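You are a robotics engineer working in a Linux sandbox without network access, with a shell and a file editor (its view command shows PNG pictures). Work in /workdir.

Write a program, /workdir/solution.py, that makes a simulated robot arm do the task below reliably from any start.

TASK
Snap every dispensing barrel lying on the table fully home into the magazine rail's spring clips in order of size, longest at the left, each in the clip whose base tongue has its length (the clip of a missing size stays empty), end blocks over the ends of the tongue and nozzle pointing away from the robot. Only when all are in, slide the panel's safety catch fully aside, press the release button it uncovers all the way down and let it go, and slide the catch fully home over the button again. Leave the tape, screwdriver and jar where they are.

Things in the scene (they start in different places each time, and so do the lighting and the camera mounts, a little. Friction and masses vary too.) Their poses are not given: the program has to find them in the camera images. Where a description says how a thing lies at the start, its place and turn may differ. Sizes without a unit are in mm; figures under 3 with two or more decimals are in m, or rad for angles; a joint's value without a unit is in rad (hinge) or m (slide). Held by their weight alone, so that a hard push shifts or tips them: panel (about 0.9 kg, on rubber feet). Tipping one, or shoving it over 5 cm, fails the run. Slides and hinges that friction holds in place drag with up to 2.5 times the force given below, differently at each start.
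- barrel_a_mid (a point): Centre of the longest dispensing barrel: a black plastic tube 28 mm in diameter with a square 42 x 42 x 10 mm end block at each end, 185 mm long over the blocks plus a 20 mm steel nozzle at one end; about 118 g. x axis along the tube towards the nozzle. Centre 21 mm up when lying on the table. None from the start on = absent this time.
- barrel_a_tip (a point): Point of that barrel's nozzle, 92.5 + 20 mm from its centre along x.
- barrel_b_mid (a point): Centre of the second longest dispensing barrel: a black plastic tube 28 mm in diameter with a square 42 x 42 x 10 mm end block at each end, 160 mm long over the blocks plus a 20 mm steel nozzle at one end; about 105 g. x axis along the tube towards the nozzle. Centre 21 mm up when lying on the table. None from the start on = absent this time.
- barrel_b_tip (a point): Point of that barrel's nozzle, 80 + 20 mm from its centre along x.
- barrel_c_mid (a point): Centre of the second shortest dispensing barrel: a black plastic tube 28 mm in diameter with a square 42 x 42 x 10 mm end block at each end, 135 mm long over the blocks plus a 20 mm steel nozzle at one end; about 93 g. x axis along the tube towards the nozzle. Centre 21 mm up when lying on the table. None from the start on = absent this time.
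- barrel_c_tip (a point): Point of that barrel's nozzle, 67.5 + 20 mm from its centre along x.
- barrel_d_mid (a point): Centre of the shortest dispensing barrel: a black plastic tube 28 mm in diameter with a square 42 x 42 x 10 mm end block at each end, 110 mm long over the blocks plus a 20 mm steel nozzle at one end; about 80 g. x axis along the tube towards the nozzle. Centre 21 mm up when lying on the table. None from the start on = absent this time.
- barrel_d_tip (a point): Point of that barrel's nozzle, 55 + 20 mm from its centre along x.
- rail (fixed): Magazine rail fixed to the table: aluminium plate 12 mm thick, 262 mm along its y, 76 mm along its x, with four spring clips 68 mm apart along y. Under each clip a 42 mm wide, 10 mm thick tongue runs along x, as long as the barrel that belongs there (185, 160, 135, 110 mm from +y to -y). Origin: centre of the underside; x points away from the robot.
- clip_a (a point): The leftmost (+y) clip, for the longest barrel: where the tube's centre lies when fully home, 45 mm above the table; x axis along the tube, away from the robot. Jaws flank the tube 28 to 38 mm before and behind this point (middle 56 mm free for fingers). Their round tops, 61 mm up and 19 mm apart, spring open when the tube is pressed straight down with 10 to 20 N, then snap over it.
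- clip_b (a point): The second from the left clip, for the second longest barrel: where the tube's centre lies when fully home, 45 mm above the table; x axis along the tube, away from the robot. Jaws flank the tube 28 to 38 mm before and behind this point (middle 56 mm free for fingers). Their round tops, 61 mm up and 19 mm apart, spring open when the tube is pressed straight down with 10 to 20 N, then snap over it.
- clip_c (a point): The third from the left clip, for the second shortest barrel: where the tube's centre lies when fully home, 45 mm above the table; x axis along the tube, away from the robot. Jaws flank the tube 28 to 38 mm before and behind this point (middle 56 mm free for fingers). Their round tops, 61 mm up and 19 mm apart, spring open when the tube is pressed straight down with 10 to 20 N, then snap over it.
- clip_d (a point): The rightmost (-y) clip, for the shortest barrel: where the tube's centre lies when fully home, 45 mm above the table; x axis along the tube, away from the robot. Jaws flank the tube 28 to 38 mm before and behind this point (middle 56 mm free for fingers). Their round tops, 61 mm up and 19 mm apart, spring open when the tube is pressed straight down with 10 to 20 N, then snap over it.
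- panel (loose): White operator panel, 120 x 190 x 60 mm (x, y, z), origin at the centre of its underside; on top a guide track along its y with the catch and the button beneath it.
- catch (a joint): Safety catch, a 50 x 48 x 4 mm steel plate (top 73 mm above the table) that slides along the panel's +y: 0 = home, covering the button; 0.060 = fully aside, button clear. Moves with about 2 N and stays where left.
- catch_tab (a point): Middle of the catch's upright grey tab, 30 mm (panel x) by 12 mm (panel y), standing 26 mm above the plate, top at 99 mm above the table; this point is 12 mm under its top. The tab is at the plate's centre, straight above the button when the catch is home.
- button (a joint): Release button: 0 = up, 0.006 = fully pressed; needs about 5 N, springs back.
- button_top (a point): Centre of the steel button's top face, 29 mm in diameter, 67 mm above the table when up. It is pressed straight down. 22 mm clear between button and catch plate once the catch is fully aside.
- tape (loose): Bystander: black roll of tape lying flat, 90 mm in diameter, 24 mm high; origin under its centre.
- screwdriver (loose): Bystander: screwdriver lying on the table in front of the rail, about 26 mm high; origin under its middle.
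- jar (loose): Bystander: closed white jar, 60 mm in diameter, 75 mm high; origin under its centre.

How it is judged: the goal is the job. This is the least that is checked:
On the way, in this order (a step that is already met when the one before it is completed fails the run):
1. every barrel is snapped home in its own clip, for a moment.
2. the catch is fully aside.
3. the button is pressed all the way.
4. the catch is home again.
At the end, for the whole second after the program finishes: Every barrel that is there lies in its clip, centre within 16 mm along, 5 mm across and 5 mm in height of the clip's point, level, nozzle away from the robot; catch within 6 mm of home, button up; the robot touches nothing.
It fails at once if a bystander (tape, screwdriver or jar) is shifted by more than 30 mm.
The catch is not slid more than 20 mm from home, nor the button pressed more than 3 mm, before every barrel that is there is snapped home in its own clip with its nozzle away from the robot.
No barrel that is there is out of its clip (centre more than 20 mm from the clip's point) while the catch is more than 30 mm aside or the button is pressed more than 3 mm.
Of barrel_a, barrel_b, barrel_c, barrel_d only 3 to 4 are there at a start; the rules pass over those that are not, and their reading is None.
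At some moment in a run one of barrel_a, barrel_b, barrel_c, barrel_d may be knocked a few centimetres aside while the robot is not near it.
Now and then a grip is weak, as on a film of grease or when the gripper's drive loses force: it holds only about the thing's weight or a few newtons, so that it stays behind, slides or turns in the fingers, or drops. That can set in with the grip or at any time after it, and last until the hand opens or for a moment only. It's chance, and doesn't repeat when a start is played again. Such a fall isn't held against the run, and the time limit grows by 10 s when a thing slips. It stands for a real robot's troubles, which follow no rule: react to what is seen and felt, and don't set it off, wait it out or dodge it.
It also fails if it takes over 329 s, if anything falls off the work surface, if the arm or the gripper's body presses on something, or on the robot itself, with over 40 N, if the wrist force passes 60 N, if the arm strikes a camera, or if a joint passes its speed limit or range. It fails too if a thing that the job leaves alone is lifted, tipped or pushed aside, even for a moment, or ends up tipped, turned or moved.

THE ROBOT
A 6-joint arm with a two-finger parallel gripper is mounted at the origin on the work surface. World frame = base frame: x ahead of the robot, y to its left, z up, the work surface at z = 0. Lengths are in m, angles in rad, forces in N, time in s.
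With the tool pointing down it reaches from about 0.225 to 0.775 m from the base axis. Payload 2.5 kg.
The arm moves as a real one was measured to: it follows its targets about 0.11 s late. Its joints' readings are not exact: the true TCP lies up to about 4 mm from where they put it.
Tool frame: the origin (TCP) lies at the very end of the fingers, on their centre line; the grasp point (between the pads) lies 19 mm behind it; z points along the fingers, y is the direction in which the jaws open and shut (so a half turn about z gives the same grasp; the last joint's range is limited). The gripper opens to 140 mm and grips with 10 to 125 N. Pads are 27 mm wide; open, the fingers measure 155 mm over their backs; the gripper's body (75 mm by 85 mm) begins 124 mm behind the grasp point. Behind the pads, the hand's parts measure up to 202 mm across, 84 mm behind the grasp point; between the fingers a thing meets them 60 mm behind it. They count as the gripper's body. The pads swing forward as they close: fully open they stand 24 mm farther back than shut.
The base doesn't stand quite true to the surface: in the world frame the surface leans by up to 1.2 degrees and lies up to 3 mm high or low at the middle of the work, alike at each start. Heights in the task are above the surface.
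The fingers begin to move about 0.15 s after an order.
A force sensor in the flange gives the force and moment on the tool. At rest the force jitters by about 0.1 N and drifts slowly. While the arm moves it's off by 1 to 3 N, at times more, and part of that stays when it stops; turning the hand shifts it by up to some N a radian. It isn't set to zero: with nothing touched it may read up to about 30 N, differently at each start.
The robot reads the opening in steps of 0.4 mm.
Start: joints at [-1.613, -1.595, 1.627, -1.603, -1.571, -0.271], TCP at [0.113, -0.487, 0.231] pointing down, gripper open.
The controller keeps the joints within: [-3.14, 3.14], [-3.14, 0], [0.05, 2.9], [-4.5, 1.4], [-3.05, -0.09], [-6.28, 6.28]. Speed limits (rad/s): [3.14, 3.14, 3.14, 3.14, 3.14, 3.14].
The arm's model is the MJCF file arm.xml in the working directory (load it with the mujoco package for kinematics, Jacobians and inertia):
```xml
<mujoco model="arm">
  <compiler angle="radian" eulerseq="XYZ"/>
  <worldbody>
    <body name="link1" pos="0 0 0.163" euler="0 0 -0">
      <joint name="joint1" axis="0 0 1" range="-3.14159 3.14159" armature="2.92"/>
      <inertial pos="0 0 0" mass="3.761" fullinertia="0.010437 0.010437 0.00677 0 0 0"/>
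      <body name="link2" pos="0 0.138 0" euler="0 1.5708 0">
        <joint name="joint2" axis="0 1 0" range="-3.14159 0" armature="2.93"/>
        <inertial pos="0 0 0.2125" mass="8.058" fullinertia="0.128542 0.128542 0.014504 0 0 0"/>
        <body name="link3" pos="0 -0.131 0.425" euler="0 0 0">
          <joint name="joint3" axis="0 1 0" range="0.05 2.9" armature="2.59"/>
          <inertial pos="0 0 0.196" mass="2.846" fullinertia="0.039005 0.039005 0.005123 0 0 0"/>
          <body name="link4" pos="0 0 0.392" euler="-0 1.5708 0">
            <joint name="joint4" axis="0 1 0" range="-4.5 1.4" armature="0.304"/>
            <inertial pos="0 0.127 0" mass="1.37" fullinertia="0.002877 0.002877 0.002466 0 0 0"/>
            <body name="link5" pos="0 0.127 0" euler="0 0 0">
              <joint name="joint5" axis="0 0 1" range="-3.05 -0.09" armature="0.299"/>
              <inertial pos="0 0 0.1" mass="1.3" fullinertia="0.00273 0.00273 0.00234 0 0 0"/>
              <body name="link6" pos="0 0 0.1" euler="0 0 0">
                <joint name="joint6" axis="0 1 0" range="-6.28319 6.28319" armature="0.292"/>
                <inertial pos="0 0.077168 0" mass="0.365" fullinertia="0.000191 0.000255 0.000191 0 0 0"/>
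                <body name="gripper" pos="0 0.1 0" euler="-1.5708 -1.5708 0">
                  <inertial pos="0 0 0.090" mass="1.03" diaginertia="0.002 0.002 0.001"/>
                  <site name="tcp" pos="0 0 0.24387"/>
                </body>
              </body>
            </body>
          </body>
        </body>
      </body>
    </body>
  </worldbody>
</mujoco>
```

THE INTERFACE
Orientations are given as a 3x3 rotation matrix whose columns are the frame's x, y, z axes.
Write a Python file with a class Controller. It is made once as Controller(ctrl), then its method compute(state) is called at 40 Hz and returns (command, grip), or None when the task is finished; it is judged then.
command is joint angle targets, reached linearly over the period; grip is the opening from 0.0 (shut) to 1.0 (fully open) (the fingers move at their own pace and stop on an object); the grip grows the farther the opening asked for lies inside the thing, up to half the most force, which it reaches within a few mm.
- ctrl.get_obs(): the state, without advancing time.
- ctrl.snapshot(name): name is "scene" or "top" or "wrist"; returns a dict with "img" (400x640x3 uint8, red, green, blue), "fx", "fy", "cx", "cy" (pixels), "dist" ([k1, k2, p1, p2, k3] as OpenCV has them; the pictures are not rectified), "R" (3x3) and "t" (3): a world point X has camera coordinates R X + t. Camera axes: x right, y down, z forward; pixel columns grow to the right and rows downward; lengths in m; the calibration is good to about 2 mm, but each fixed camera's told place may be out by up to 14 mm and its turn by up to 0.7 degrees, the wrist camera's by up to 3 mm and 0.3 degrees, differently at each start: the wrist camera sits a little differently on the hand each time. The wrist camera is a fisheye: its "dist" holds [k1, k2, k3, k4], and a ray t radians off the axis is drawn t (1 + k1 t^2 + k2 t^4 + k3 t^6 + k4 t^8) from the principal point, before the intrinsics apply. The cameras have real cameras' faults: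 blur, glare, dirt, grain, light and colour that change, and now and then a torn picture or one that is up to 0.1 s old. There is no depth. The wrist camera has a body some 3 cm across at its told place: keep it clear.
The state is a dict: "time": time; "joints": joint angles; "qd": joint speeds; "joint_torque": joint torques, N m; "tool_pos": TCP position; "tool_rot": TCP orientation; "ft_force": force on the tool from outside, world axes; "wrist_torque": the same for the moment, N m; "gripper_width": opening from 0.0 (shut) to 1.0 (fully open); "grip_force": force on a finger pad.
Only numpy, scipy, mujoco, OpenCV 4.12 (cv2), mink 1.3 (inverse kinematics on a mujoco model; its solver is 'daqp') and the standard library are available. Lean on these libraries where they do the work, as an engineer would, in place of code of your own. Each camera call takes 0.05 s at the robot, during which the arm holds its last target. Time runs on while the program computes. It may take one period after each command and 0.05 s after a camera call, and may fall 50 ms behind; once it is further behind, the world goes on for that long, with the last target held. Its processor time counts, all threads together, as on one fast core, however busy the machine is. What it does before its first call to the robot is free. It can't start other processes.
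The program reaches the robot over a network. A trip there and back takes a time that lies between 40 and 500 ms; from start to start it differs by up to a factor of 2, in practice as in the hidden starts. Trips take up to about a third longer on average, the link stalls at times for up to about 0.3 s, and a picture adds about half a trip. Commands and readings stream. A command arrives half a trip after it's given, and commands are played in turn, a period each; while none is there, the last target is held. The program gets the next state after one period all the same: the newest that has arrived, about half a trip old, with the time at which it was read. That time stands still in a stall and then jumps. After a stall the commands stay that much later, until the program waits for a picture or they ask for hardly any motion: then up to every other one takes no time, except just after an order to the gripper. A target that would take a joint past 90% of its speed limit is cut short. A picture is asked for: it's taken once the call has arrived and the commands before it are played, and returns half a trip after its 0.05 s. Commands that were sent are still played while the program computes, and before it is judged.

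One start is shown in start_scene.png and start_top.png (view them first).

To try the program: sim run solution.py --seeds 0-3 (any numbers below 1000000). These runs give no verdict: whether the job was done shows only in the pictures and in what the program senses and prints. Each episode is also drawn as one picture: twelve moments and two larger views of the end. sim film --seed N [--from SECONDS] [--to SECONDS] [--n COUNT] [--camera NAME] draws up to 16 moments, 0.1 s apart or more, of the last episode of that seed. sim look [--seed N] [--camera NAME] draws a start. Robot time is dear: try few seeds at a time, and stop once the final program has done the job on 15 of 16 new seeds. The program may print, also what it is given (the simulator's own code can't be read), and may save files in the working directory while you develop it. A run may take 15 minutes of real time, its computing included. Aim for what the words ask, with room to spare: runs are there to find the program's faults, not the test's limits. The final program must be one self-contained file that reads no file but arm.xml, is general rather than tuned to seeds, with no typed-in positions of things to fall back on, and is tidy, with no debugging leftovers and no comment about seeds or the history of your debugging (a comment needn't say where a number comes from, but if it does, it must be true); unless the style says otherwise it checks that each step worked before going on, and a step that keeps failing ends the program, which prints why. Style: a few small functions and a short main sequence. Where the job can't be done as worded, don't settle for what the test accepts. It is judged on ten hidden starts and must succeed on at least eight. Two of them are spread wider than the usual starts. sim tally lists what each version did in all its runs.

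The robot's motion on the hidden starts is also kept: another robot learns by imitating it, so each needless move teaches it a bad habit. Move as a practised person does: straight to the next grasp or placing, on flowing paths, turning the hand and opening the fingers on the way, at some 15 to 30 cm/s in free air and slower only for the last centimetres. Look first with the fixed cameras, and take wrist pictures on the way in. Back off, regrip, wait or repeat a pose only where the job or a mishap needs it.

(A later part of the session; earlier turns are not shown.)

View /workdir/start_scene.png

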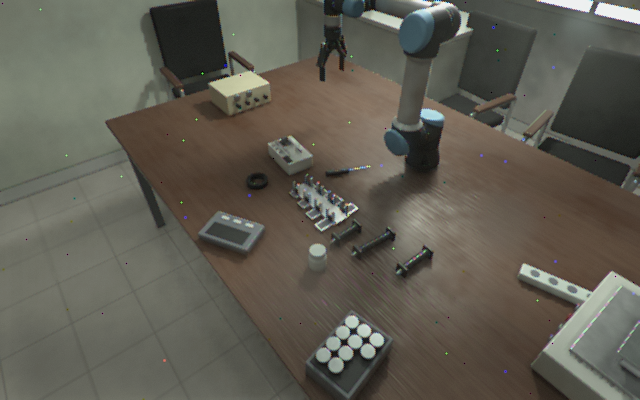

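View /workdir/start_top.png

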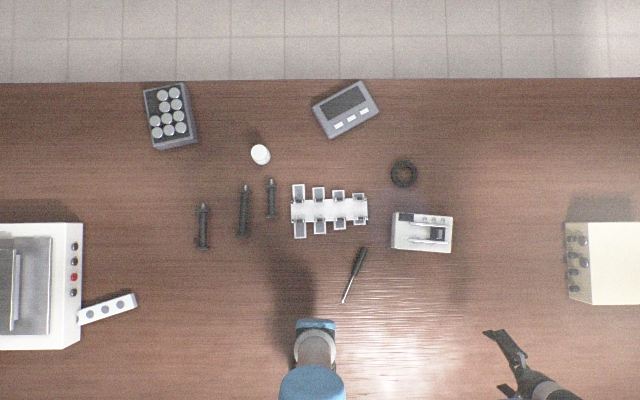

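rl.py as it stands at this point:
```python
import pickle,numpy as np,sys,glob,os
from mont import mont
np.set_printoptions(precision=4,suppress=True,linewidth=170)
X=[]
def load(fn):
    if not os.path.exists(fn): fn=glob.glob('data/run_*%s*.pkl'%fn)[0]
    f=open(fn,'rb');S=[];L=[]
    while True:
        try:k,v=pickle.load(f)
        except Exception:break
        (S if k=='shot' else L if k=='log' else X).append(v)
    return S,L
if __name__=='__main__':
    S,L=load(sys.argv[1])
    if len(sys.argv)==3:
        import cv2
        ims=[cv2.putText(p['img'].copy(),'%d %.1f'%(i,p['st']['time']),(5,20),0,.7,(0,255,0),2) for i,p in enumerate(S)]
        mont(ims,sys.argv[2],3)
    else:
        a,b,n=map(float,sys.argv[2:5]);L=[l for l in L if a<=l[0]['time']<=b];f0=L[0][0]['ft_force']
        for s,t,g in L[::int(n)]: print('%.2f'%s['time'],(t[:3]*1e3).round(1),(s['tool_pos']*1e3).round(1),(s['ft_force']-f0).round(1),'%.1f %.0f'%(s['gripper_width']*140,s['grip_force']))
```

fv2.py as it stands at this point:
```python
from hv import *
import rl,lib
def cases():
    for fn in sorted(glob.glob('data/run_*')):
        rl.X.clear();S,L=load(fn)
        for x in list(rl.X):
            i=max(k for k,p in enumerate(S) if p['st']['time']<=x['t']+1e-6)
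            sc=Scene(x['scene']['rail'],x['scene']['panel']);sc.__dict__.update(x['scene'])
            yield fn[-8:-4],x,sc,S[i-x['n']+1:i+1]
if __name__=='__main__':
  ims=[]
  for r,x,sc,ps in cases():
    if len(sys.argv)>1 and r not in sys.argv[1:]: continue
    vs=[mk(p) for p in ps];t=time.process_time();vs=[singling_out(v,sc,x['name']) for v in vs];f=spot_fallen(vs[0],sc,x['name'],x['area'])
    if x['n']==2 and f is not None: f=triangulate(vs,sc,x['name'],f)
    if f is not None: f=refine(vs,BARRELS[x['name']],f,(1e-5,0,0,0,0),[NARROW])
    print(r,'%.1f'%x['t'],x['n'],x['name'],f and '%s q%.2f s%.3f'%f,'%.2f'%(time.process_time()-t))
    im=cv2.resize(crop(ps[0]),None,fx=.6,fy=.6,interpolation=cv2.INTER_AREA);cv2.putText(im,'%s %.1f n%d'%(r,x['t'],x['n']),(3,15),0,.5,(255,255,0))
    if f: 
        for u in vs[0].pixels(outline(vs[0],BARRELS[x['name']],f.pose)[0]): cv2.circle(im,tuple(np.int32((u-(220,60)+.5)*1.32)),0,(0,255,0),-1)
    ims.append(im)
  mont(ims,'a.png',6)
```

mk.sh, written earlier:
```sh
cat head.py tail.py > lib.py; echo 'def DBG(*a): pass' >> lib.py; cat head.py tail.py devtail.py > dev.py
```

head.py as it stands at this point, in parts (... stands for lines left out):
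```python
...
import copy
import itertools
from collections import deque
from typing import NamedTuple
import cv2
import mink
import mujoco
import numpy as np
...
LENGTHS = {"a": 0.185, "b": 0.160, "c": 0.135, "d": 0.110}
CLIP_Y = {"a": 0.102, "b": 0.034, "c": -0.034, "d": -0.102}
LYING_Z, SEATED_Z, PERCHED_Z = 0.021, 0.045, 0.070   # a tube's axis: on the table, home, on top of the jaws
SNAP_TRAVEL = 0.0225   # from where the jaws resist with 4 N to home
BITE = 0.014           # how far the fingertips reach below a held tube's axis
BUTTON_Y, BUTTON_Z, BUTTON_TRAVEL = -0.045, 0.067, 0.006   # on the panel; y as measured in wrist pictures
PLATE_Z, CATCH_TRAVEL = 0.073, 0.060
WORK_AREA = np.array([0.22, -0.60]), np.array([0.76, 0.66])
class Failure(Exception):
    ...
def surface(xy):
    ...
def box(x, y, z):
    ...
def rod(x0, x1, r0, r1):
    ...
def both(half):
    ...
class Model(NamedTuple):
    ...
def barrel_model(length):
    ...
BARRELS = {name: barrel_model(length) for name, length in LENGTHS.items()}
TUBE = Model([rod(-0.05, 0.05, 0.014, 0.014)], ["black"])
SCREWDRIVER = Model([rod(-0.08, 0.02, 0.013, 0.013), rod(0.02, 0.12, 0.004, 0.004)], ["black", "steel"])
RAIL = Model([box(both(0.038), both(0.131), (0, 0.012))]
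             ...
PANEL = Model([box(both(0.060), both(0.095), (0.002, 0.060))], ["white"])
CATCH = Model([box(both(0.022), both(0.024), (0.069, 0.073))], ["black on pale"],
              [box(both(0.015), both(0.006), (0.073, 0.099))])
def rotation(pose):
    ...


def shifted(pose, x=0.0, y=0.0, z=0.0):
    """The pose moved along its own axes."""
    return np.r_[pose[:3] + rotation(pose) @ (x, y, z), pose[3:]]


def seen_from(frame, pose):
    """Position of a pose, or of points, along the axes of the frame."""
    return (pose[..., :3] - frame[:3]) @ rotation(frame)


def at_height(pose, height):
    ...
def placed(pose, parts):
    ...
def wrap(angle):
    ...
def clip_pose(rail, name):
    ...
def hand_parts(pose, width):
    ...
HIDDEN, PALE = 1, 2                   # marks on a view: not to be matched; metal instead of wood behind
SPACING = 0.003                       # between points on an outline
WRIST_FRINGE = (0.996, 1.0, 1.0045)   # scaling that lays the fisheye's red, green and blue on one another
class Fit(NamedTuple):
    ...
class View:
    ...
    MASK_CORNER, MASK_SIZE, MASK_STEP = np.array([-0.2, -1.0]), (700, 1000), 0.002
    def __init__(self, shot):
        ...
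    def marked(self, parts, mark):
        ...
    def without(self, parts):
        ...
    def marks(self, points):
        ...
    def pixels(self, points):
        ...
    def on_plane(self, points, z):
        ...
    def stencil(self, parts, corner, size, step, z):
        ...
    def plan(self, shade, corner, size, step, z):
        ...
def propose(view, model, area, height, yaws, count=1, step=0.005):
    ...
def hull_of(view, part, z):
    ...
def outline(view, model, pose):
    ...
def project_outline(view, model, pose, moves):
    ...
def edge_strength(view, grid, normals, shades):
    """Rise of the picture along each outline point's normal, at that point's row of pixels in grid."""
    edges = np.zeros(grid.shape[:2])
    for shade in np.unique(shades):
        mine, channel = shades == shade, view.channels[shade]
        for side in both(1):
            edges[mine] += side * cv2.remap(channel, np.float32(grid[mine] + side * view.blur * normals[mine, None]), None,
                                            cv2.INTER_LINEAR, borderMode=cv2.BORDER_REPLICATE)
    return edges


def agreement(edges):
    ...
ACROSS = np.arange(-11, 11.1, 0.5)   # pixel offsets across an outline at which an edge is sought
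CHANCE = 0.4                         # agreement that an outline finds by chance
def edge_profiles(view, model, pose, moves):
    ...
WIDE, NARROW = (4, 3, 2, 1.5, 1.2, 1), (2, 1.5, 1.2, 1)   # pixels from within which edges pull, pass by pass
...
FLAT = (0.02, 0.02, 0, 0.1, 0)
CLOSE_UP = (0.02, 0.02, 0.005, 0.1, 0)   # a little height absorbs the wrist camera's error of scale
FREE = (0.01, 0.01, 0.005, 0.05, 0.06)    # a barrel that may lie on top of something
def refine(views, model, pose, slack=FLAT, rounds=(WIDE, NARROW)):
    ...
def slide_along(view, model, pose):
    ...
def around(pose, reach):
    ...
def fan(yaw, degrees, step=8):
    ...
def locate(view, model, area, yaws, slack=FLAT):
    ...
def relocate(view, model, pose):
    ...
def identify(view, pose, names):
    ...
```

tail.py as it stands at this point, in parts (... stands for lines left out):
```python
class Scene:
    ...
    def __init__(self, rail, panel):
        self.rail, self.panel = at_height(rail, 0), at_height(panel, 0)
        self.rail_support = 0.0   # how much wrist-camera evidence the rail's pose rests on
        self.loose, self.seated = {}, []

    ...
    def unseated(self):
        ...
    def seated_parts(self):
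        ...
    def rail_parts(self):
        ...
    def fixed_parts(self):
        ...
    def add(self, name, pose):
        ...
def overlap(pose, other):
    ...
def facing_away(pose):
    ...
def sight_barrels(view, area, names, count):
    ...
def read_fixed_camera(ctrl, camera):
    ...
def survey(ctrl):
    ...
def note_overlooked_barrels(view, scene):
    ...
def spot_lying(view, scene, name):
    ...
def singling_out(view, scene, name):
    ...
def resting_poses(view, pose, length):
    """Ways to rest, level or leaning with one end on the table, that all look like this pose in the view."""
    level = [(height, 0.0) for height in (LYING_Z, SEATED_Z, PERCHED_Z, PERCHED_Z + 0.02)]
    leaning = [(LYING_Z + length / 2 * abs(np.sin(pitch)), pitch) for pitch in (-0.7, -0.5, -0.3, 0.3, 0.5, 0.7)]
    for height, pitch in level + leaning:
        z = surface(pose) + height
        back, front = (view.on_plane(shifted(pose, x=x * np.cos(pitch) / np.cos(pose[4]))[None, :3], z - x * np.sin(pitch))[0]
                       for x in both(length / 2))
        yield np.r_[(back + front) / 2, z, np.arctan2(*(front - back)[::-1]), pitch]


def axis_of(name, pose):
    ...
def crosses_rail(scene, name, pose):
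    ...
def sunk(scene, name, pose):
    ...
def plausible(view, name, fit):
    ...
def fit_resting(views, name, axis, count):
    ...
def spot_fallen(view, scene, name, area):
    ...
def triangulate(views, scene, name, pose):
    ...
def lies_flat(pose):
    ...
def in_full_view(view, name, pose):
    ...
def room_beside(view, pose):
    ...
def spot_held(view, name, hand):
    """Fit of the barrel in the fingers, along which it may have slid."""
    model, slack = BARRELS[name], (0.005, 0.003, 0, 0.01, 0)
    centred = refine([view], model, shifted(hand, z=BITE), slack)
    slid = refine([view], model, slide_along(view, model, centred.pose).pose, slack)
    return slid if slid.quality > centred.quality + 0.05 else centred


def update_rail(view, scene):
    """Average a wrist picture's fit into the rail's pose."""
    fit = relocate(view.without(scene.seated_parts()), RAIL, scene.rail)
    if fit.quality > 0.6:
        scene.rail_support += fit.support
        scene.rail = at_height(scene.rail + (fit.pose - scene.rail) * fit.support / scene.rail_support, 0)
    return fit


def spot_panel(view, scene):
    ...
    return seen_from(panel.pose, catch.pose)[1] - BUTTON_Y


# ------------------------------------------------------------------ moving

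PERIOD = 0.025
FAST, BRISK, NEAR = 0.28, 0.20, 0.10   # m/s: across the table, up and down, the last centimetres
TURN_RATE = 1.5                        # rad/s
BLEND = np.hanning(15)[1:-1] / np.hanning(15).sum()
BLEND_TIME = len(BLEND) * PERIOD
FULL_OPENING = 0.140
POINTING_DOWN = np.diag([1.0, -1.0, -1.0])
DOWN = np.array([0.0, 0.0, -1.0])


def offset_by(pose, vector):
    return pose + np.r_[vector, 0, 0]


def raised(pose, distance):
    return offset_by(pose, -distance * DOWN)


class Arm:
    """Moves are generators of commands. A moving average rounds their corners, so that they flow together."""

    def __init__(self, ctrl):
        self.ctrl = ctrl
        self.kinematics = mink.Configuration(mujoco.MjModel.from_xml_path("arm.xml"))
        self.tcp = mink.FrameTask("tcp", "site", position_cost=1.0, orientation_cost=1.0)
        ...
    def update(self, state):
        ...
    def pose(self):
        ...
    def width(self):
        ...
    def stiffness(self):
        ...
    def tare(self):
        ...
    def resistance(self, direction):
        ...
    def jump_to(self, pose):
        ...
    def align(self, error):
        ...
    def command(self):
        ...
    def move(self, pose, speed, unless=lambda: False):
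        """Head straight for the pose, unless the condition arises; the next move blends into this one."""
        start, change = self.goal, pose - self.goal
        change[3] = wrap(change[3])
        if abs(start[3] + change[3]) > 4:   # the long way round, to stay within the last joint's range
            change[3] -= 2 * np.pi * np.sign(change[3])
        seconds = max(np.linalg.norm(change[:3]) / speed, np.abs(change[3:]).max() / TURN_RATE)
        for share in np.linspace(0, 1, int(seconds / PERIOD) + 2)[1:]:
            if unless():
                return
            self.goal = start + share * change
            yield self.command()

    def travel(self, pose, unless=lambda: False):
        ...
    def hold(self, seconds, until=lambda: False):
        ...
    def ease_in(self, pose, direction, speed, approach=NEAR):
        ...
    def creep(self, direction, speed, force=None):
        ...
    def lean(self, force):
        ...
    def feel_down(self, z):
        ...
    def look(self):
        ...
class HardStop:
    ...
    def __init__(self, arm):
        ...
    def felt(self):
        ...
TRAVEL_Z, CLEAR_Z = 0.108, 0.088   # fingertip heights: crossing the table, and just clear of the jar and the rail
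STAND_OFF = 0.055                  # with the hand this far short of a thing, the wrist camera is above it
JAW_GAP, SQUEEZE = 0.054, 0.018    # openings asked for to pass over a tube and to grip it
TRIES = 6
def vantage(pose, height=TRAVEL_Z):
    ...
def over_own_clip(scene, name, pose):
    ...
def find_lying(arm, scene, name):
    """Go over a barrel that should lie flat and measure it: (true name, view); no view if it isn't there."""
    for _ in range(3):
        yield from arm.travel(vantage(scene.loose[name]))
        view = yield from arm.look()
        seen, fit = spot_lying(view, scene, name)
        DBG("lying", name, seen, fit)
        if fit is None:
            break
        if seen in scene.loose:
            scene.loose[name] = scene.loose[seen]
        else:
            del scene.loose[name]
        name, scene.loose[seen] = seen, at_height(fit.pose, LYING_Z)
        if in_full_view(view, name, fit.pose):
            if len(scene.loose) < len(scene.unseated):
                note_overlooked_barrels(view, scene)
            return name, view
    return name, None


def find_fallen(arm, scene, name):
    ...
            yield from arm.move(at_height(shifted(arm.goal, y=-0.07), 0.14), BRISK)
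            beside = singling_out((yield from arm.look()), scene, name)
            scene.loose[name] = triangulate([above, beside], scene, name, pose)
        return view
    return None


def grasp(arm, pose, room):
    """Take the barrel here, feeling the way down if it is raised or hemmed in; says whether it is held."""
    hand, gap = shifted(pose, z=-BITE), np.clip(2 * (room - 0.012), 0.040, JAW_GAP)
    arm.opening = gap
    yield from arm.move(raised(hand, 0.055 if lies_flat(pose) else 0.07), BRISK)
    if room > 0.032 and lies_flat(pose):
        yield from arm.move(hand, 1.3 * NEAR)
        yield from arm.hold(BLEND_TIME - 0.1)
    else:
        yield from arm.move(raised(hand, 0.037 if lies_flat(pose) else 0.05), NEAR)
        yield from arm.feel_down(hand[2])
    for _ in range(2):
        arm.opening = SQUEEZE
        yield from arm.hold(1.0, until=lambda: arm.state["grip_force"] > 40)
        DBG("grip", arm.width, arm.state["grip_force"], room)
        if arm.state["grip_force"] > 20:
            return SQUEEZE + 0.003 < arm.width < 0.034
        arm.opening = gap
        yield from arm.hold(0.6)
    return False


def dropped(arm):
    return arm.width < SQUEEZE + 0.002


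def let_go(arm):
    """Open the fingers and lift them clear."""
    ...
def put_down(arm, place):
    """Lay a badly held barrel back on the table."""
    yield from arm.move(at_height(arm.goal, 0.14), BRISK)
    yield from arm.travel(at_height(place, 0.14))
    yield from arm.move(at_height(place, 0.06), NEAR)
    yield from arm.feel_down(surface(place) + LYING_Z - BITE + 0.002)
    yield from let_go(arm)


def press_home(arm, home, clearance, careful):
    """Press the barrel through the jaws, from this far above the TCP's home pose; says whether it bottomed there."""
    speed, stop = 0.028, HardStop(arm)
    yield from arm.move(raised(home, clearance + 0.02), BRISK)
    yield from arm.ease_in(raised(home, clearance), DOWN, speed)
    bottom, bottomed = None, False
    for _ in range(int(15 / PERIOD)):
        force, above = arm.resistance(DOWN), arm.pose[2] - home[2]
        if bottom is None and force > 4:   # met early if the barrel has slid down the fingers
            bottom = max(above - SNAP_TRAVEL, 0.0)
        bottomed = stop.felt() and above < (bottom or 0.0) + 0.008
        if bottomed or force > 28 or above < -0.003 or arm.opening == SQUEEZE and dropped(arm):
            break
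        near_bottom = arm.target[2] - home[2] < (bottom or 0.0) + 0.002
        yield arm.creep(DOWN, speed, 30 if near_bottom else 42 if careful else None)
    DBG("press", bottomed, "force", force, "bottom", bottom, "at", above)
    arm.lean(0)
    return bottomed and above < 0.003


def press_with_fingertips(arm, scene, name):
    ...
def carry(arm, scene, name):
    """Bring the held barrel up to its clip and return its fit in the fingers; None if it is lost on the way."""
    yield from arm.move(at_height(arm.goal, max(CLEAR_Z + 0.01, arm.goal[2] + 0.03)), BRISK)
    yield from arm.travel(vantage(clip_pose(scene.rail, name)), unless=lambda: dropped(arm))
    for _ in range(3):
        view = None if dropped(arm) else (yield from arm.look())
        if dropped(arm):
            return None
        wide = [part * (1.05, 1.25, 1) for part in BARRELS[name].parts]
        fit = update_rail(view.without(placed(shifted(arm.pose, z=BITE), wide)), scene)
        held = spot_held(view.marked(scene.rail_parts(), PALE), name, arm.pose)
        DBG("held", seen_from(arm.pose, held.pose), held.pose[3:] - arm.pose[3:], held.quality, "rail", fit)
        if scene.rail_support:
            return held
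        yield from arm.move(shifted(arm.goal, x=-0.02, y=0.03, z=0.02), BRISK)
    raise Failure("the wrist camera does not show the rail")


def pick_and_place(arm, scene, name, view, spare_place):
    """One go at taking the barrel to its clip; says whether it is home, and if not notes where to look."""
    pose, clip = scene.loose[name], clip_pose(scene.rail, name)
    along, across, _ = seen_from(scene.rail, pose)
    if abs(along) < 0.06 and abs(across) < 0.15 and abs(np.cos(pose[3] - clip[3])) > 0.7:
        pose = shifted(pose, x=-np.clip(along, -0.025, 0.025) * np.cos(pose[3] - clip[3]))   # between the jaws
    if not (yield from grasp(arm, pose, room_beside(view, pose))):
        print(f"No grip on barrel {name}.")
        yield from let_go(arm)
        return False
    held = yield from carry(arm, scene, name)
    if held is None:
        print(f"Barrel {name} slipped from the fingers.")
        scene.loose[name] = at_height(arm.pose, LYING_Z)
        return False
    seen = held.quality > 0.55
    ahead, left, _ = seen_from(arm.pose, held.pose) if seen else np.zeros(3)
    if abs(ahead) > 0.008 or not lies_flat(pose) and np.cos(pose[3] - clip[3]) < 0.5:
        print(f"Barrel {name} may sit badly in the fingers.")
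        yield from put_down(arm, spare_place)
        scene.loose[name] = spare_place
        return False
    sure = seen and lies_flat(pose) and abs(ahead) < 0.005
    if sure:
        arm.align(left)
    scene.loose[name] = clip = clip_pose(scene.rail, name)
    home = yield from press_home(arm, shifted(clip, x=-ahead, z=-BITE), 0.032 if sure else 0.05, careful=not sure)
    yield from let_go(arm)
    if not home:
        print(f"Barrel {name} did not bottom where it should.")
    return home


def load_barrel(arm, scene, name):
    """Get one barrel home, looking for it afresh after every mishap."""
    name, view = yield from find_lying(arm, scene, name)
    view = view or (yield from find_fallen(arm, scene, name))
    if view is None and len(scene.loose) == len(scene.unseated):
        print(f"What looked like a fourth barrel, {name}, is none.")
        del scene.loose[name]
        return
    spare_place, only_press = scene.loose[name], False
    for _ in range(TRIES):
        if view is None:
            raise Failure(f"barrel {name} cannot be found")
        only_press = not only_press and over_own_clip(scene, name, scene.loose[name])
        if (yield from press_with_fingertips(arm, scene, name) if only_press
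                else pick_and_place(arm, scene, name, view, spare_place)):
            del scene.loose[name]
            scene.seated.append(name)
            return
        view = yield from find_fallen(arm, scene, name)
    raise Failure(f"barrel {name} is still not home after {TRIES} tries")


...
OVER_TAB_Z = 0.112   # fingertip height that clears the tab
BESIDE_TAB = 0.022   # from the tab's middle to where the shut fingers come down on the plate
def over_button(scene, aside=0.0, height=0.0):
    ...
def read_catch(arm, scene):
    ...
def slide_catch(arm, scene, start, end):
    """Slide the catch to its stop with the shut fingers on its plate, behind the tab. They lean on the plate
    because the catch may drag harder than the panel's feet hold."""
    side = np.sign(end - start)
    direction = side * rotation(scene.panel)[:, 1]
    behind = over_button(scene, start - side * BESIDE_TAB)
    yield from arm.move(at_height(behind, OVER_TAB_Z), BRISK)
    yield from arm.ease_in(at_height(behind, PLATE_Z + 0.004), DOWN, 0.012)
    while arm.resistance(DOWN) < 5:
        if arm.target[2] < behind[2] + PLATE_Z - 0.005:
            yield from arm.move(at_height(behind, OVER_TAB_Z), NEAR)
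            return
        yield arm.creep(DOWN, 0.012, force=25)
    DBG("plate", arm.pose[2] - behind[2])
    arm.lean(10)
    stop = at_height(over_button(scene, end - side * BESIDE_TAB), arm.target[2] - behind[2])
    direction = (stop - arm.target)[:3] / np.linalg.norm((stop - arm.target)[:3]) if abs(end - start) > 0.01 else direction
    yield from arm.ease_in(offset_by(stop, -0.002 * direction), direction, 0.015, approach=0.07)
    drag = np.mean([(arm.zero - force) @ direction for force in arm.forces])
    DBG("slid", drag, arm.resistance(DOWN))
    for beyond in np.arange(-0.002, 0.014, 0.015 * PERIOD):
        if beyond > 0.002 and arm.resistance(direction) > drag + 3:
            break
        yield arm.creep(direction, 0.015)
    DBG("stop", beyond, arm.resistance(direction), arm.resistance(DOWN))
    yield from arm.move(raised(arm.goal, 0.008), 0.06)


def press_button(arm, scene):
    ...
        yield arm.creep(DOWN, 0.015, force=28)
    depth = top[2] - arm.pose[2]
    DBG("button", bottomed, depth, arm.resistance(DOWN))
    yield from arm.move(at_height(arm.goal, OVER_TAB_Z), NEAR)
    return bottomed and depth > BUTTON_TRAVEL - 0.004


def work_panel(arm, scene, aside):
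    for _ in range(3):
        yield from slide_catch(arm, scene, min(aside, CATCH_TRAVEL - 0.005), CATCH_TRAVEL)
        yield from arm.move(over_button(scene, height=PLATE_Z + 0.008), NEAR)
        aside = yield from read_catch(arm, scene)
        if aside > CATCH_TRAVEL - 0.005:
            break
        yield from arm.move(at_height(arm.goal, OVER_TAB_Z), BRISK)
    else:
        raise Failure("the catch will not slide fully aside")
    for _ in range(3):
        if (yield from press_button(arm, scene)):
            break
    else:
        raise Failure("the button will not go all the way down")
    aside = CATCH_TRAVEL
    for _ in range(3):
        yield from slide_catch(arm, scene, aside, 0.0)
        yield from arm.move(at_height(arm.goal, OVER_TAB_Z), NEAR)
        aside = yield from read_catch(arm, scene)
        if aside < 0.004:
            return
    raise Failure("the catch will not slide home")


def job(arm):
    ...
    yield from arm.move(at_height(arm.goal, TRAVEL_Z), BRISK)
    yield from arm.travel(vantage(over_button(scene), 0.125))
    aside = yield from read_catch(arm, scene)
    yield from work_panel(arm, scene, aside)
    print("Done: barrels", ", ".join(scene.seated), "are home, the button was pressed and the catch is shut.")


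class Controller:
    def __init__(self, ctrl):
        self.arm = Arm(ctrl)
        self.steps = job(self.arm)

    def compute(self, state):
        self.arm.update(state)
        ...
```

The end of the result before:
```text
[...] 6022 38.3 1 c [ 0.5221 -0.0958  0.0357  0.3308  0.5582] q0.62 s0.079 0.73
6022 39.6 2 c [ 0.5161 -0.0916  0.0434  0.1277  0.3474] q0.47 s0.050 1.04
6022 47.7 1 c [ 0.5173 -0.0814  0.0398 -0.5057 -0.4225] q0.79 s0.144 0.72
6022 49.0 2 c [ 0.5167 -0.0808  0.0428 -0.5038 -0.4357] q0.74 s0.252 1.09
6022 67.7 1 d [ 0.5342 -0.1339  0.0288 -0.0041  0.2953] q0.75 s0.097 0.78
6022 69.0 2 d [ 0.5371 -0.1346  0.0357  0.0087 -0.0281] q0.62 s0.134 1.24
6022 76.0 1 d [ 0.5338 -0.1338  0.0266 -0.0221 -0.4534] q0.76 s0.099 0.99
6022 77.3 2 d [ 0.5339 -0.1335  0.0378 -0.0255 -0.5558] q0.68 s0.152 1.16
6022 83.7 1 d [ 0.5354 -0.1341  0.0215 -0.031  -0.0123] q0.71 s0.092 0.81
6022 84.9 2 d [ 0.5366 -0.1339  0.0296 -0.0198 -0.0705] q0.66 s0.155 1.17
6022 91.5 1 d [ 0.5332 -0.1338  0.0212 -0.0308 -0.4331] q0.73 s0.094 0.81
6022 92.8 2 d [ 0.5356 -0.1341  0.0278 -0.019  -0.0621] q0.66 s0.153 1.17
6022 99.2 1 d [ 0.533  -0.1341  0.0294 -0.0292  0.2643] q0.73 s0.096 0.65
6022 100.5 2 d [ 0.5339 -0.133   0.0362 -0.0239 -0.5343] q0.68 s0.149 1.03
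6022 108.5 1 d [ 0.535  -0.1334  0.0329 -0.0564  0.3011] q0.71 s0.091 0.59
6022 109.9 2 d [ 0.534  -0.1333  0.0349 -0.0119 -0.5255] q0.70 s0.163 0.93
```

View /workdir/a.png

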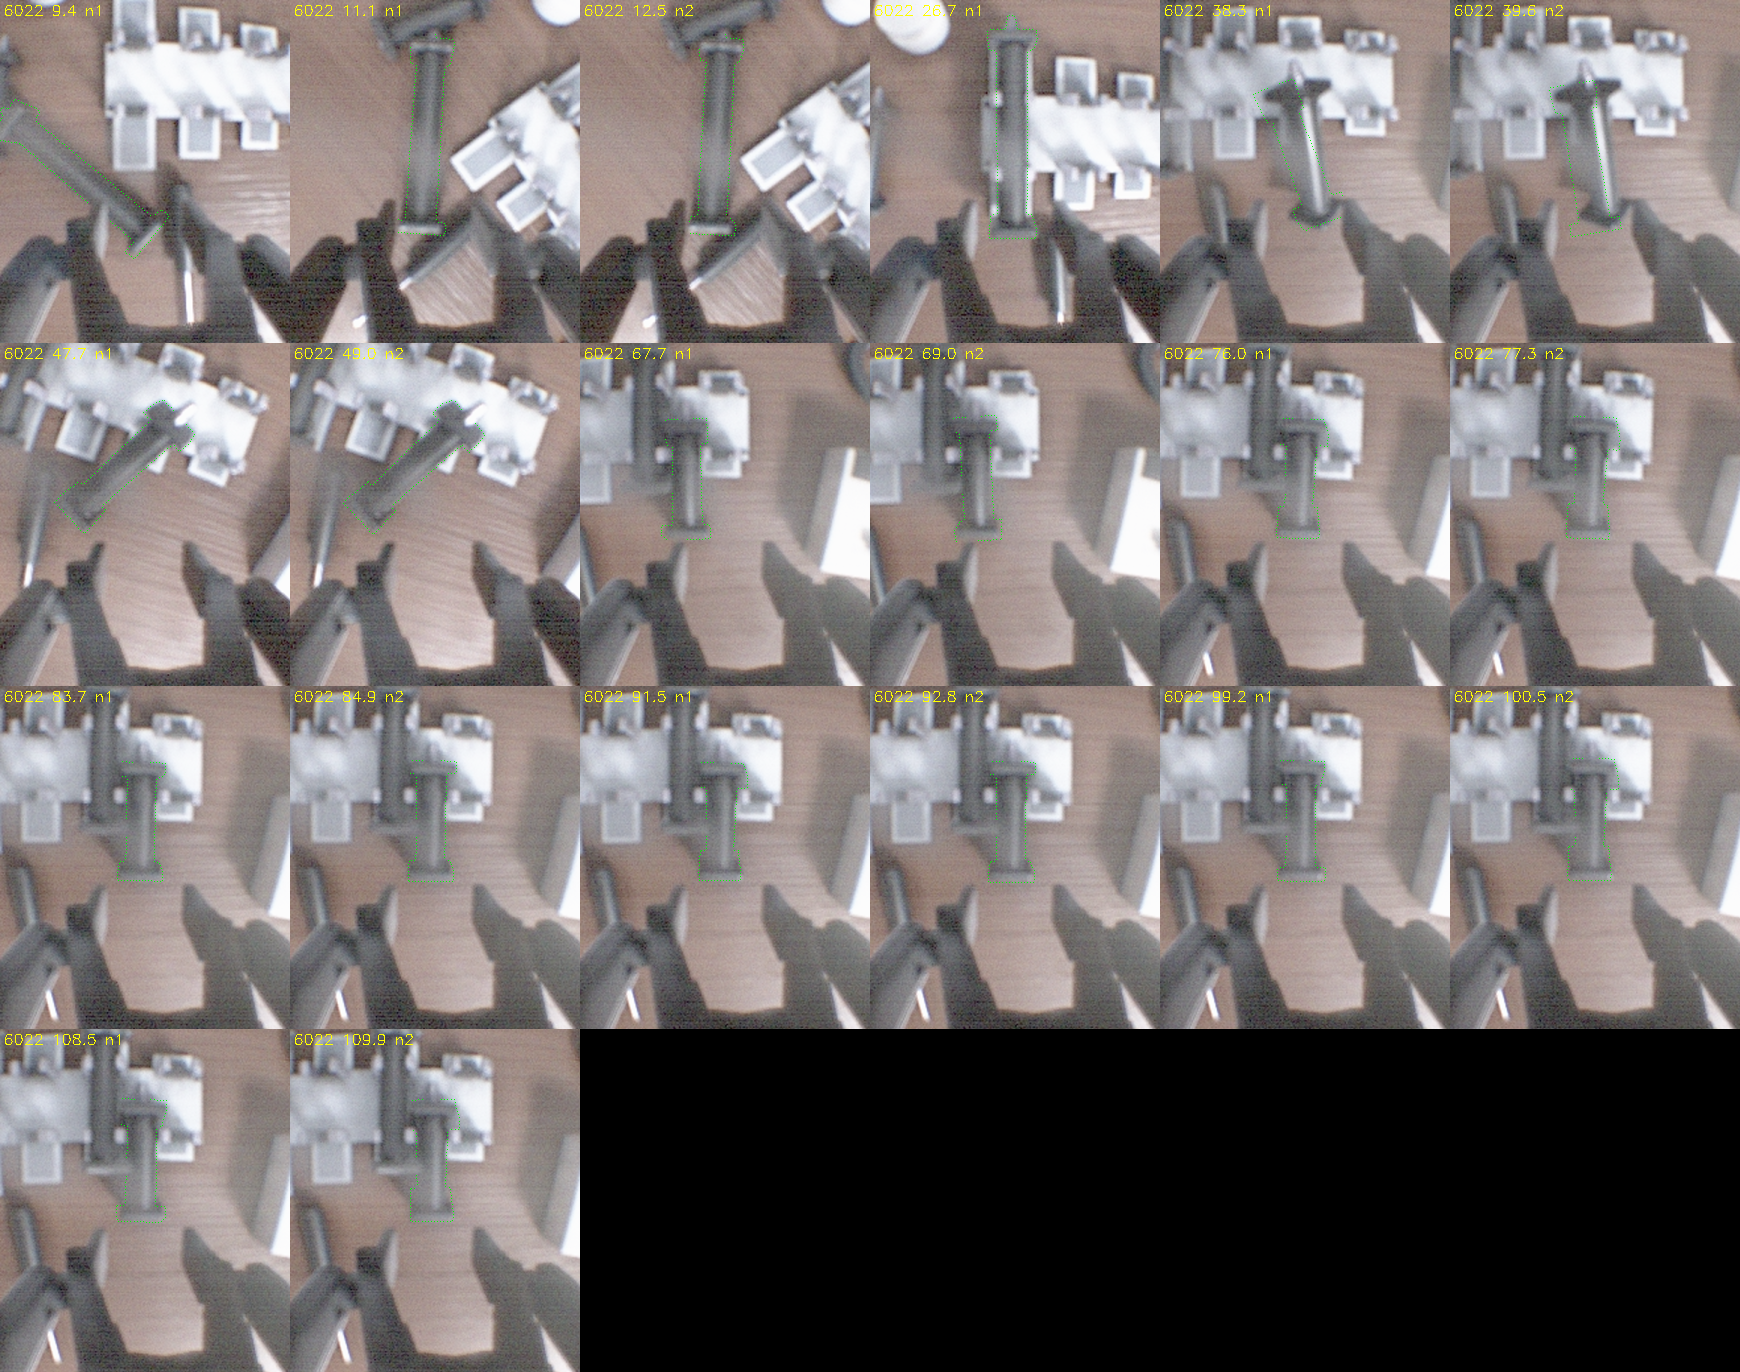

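```bash
cd /workdir && cat ed.py; python - <<'E'
from rl import *
for fn in sorted(glob.glob('data/run_*'),key=os.path.getmtime)[-7:]:
    S,L=load(fn)
    qd=np.array([l[0]['qd'] for l in L]);t=np.array([l[0]['time'] for l in L]);T=np.array([l[1] for l in L])
    i,j=np.unravel_index(np.abs(qd).argmax(),qd.shape)
    print(fn,t[i],j,qd[i], T[i-12],T[i], np.abs(np.diff(T,axis=0)).max(0)/.025)
E
```

```text
class Ed:
    def __init__(s,fn): s.fn=fn; s.s=open(fn).read()
    def rep(s,a,b):
        assert a in s.s,a
        s.s=s.s.replace(a,b)
    def between(s,a,b,new):
        i=s.s.index(a);j=s.s.index(b,i);s.s=s.s[:i]+new+s.s[j:]
    def save(s): open(s.fn,'w').write(s.s)
data/run_217576815421.pkl 2.7083 0 [ 0.915   0.1877  0.0131 -0.2021  0.      0.3293] [ 0.317   0.0085  0.1493 -0.213  -0.    ] [ 0.3226  0.0908  0.1366 -0.0393 -0.    ] [0.2173 0.2782 0.1917 0.579  0.    ]
data/run_217832450762.pkl 28.5917 2 [ 0.0944  0.832  -1.226   0.3928 -0.0029  0.0475] [0.7541 0.0429 0.1465 0.0094 0.    ] [0.8219 0.0555 0.1241 0.0224 0.    ] [0.2608 0.2752 0.2449 0.4874 0.5694]
data/run_217832294314.pkl 23.125 5 [-0.3701 -0.0263  0.495  -0.6457  0.7988 -1.7678] [ 0.5427 -0.1015  0.1017  0.1417 -0.1287] [ 0.5597 -0.0869  0.0743  0.5525 -0.3305] [0.2566 0.2774 0.1918 1.4978 0.8735]
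data/run_218183628386.pkl 35.1417 5 [ 0.0336  0.3643 -0.4599  0.0945 -0.0013 -1.4358] [ 0.5485 -0.1185  0.1178  0.5899  0.    ] [ 0.594  -0.134   0.1183  1.0328  0.    ] [0.2278 0.2725 0.1935 1.4763 0.1517]
data/run_218183242487.pkl 53.425 3 [ 0.5817  0.4227 -1.6537  2.3371 -0.7708  0.4103] [ 0.4774 -0.1029  0.0378 -0.0833 -0.4385] [ 0.4812 -0.1034  0.0887 -0.0807 -0.0586] [0.2592 0.2763 0.1952 1.4862 1.4969]
data/run_218582686823.pkl 46.7583 3 [ 0.0817  0.4336 -1.8151  2.7644 -0.1414  0.0155] [ 0.6139 -0.0197  0.0595 -0.1753 -0.2984] [ 0.626  -0.023   0.1054 -0.0951 -0.0015] [0.2744 0.2605 0.197  1.4841 1.4934]
data/run_218582746022.pkl 55.6667 3 [-0.0943  0.198  -1.4157  2.3638  0.1403 -0.0634] [ 0.5218 -0.0837  0.0375 -0.5037 -0.3859] [ 0.5226 -0.0844  0.0885 -0.4821 -0.0498] [0.2573 0.2742 0.1966 1.4964 1.4885]
```

```bash
cd /workdir && python - <<'E'
from ed import Ed
h=Ed('head.py')
h.rep('''def seen_from(frame, pose):''','''def offset_by(pose, vector):
    """The pose moved along the world's axes."""
    return pose + np.r_[vector, 0, 0]


def raised(pose, distance):
    return offset_by(pose, (0, 0, distance))


def seen_from(frame, pose):''')
h.rep('''            edges[mine] += side * cv2.remap(channel, np.float32(grid[mine] + side * view.blur * normals[mine, None]), None,
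                                            cv2.INTER_LINEAR, borderMode=cv2.BORDER_REPLICATE)
''','''            spots = np.float32(grid[mine] + side * view.blur * normals[mine, None])
            edges[mine] += side * cv2.remap(channel, spots, None, cv2.INTER_LINEAR, borderMode=cv2.BORDER_REPLICATE)
''')
h.save()
e=Ed('tail.py')
e.between('def offset_by(pose, vector):','class Arm:','')
e.rep('''TURN_RATE = 1.5                        # rad/s
''','''TURN_RATES = np.array([1.5, 0.6])      # rad/s: yaw, pitch
''')
e.rep('np.abs(change[3:]).max() / TURN_RATE)','*np.abs(change[3:]) / TURN_RATES)')
e.rep('''        self.loose, self.seated = {}, []
''','''        self.loose, self.seated = {}, []   # poses of the barrels still to load, by name; names of those at home
        self.misses = []          # where the fingers have shut on nothing
''')
e.rep('''        self.rail_support = 0.0   # how''','''        self.rail_support = 0.0            # how''')
e.rep('''        self.misses = []          #''','''        self.misses = []                   #''')
e.rep('''        back, front = (view.on_plane(shifted(pose, x=x * np.cos(pitch) / np.cos(pose[4]))[None, :3], z - x * np.sin(pitch))[0]
                       for x in both(length / 2))
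''','''        scale = np.cos(pitch) / np.cos(pose[4])
        back, front = (view.on_plane(shifted(pose, x=x * scale)[None, :3], z - x * np.sin(pitch))[0]
                       for x in both(length / 2))
''')
e.rep('''/ scene.rail_support, 0)
    return fit
''','''/ scene.rail_support, 0)
    DBG("rail", fit)
''')
e.rep('fit = update_rail(','update_rail(')
e.rep(', held.quality, "rail", fit)',', held.quality)')
e.rep('''def grasp(arm, pose, room):''','''def finger_clearance(scene, pose):
    """Distance, seen from above, from fingers beside the tube here to the nearest jaw or seated barrel."""
    footprints = box(np.linspace(*both(0.0135), 5), (-0.031, -0.020, 0.020, 0.031), (0,))
    spots = seen_from(scene.rail, placed(pose, [footprints])[0])[:, :2]
    obstacles = [part[:, :2] for part in RAIL.clutter + [seen_from(scene.rail, part) for part in scene.seated_parts()]]
    return min(np.linalg.norm(spots - np.clip(spots, part.min(0), part.max(0)), axis=1).min() for part in obstacles)


def grasp_point(scene, name, pose):
    """The place on the tube nearest its middle where the fingers have room and have not missed before."""
    def merit(x):
        place = shifted(pose, x=x)
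        missed = sum(np.linalg.norm((place - miss)[:2]) < 0.012 for miss in scene.misses)
        return min(finger_clearance(scene, place), 0.006) - 0.02 * abs(x) - 0.01 * missed
    steps = int(min(LENGTHS[name] / 2 - 0.026, 0.04) / 0.004)
    return shifted(pose, x=max(0.004 * np.arange(-steps, steps + 1), key=merit))


def grasp(arm, pose, room):''')
e.rep('''        if arm.state["grip_force"] > 20:
            return SQUEEZE + 0.003 < arm.width < 0.034
''','''        if arm.state["grip_force"] > 20 or empty(arm):
            return SQUEEZE + 0.003 < arm.width < 0.034
''')
e.rep('dropped(arm)','empty(arm)')
e.between('''    pose, clip = scene.loose[name], clip_pose(scene.rail, name)
    along, across''','''        yield from let_go(arm)''','''    pose = grasp_point(scene, name, scene.loose[name])
    if not (yield from grasp(arm, pose, room_beside(view, pose))):
        print(f"No grip on barrel {name}.")
        if empty(arm):
            scene.misses.append(pose)
''')
e.rep('np.cos(pose[3] - clip[3]) < 0.5:','np.cos(pose[3] - scene.rail[3]) < 0.5:')
e.rep('''            scene.seated.append(name)
''','''            scene.seated.append(name)
            scene.misses.clear()
''')
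e.rep('''        if fit is None:
            break
        if seen in scene.loose:''','''        if fit is None:
            break
        if np.linalg.norm((fit.pose - scene.loose[name])[:2]) > 0.025:
            print(f"Barrel {seen} is not where it was first seen.")
        if seen in scene.loose:''')
e.rep('''    side = np.sign(end - start)
    direction = side * rotation(scene.panel)[:, 1]
    behind = over_button(scene, start - side * BESIDE_TAB)
''','''    side = 1 if end else -1
    behind, stop = (over_button(scene, aside - side * BESIDE_TAB) for aside in (start, end))
    direction = (over_button(scene, side) - over_button(scene))[:3]
''')
e.between('''    stop = at_height(over_button(scene, end - side''','''    yield from arm.ease_in(offset_by(stop''','''    stop = at_height(stop, arm.target[2] - behind[2])
''')
e.rep('np.arange(-0.002, 0.014, 0.015 * PERIOD)','np.arange(-0.002, 0.017, 0.015 * PERIOD)')
e.between('def work_panel(','class Controller:','''def open_catch(arm, scene):
    """Slide the catch fully aside, and end with the fingers over the button."""
    arm.opening = 0.0
    yield from arm.move(at_height(arm.goal, TRAVEL_Z), BRISK)
    yield from arm.travel(vantage(over_button(scene), 0.125))
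    aside = yield from read_catch(arm, scene)
    for _ in range(3):
        yield from slide_catch(arm, scene, min(aside, CATCH_TRAVEL - 0.005), CATCH_TRAVEL)
        yield from arm.move(over_button(scene, height=PLATE_Z + 0.008), NEAR)
        aside = yield from read_catch(arm, scene)
        if aside > CATCH_TRAVEL - 0.005:
            return
        yield from arm.move(at_height(arm.goal, OVER_TAB_Z), BRISK)
    raise Failure("the catch will not slide fully aside")


def work_button(arm, scene):
    for _ in range(3):
        if (yield from press_button(arm, scene)):
            return
    raise Failure("the button will not go all the way down")


def shut_catch(arm, scene):
    """Slide the catch home, and end with the fingers clear above it."""
    aside = CATCH_TRAVEL
    for _ in range(3):
        yield from slide_catch(arm, scene, aside, 0.0)
        yield from arm.move(at_height(arm.goal, OVER_TAB_Z), NEAR)
        aside = yield from read_catch(arm, scene)
        if aside < 0.004:
            return
    raise Failure("the catch will not slide home")


# ------------------------------------------------------------------ the job

def job(arm):
    scene = survey(arm.ctrl)
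    DBG(scene.rail, scene.panel, scene.loose)
    arm.opening = JAW_GAP
    while scene.loose:
        yield from load_barrel(arm, scene, min(scene.loose))
    yield from open_catch(arm, scene)
    yield from work_button(arm, scene)
    yield from shut_catch(arm, scene)
    print(f"Done: barrels {', '.join(sorted(scene.seated))} are home, the button was pressed and the catch is shut.")


''')
e.save()
E
sh mk.sh; awk 'length>120{print FILENAME": "FNR}' head.py tail.py
python - <<'E'
from fv2 import *
for r,x,sc,ps in cases():
    if r=='6022' and x['n']==2 and x['name']=='d':
        for p in ([.5339,-.1335,.0378,-.0255,-.5558],[.5371,-.1346,.0357,.0087,-.028]):
            p=np.array(p);sc.misses=[];t=time.process_time()
            for k in range(3):
                g=grasp_point(sc,'d',p);print(g,finger_clearance(sc,g));sc.misses.append(g)
            print((time.process_time()-t)/3)
        break
E
```

```text
[ 0.5101 -0.1329  0.023  -0.0255 -0.5558] 0.003852387687750508
[ 0.5339 -0.1335  0.0378 -0.0255 -0.5558] 0.0
[ 0.5475 -0.1338  0.0462 -0.0255 -0.5558] 0.0
0.012593601666666713
[ 0.5091 -0.1348  0.0349  0.0087 -0.028 ] 0.0034650320519009625
[ 0.5371 -0.1346  0.0357  0.0087 -0.028 ] 0.0
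[ 0.5531 -0.1345  0.0361  0.0087 -0.028 ] 0.0
0.01262186499999999
```

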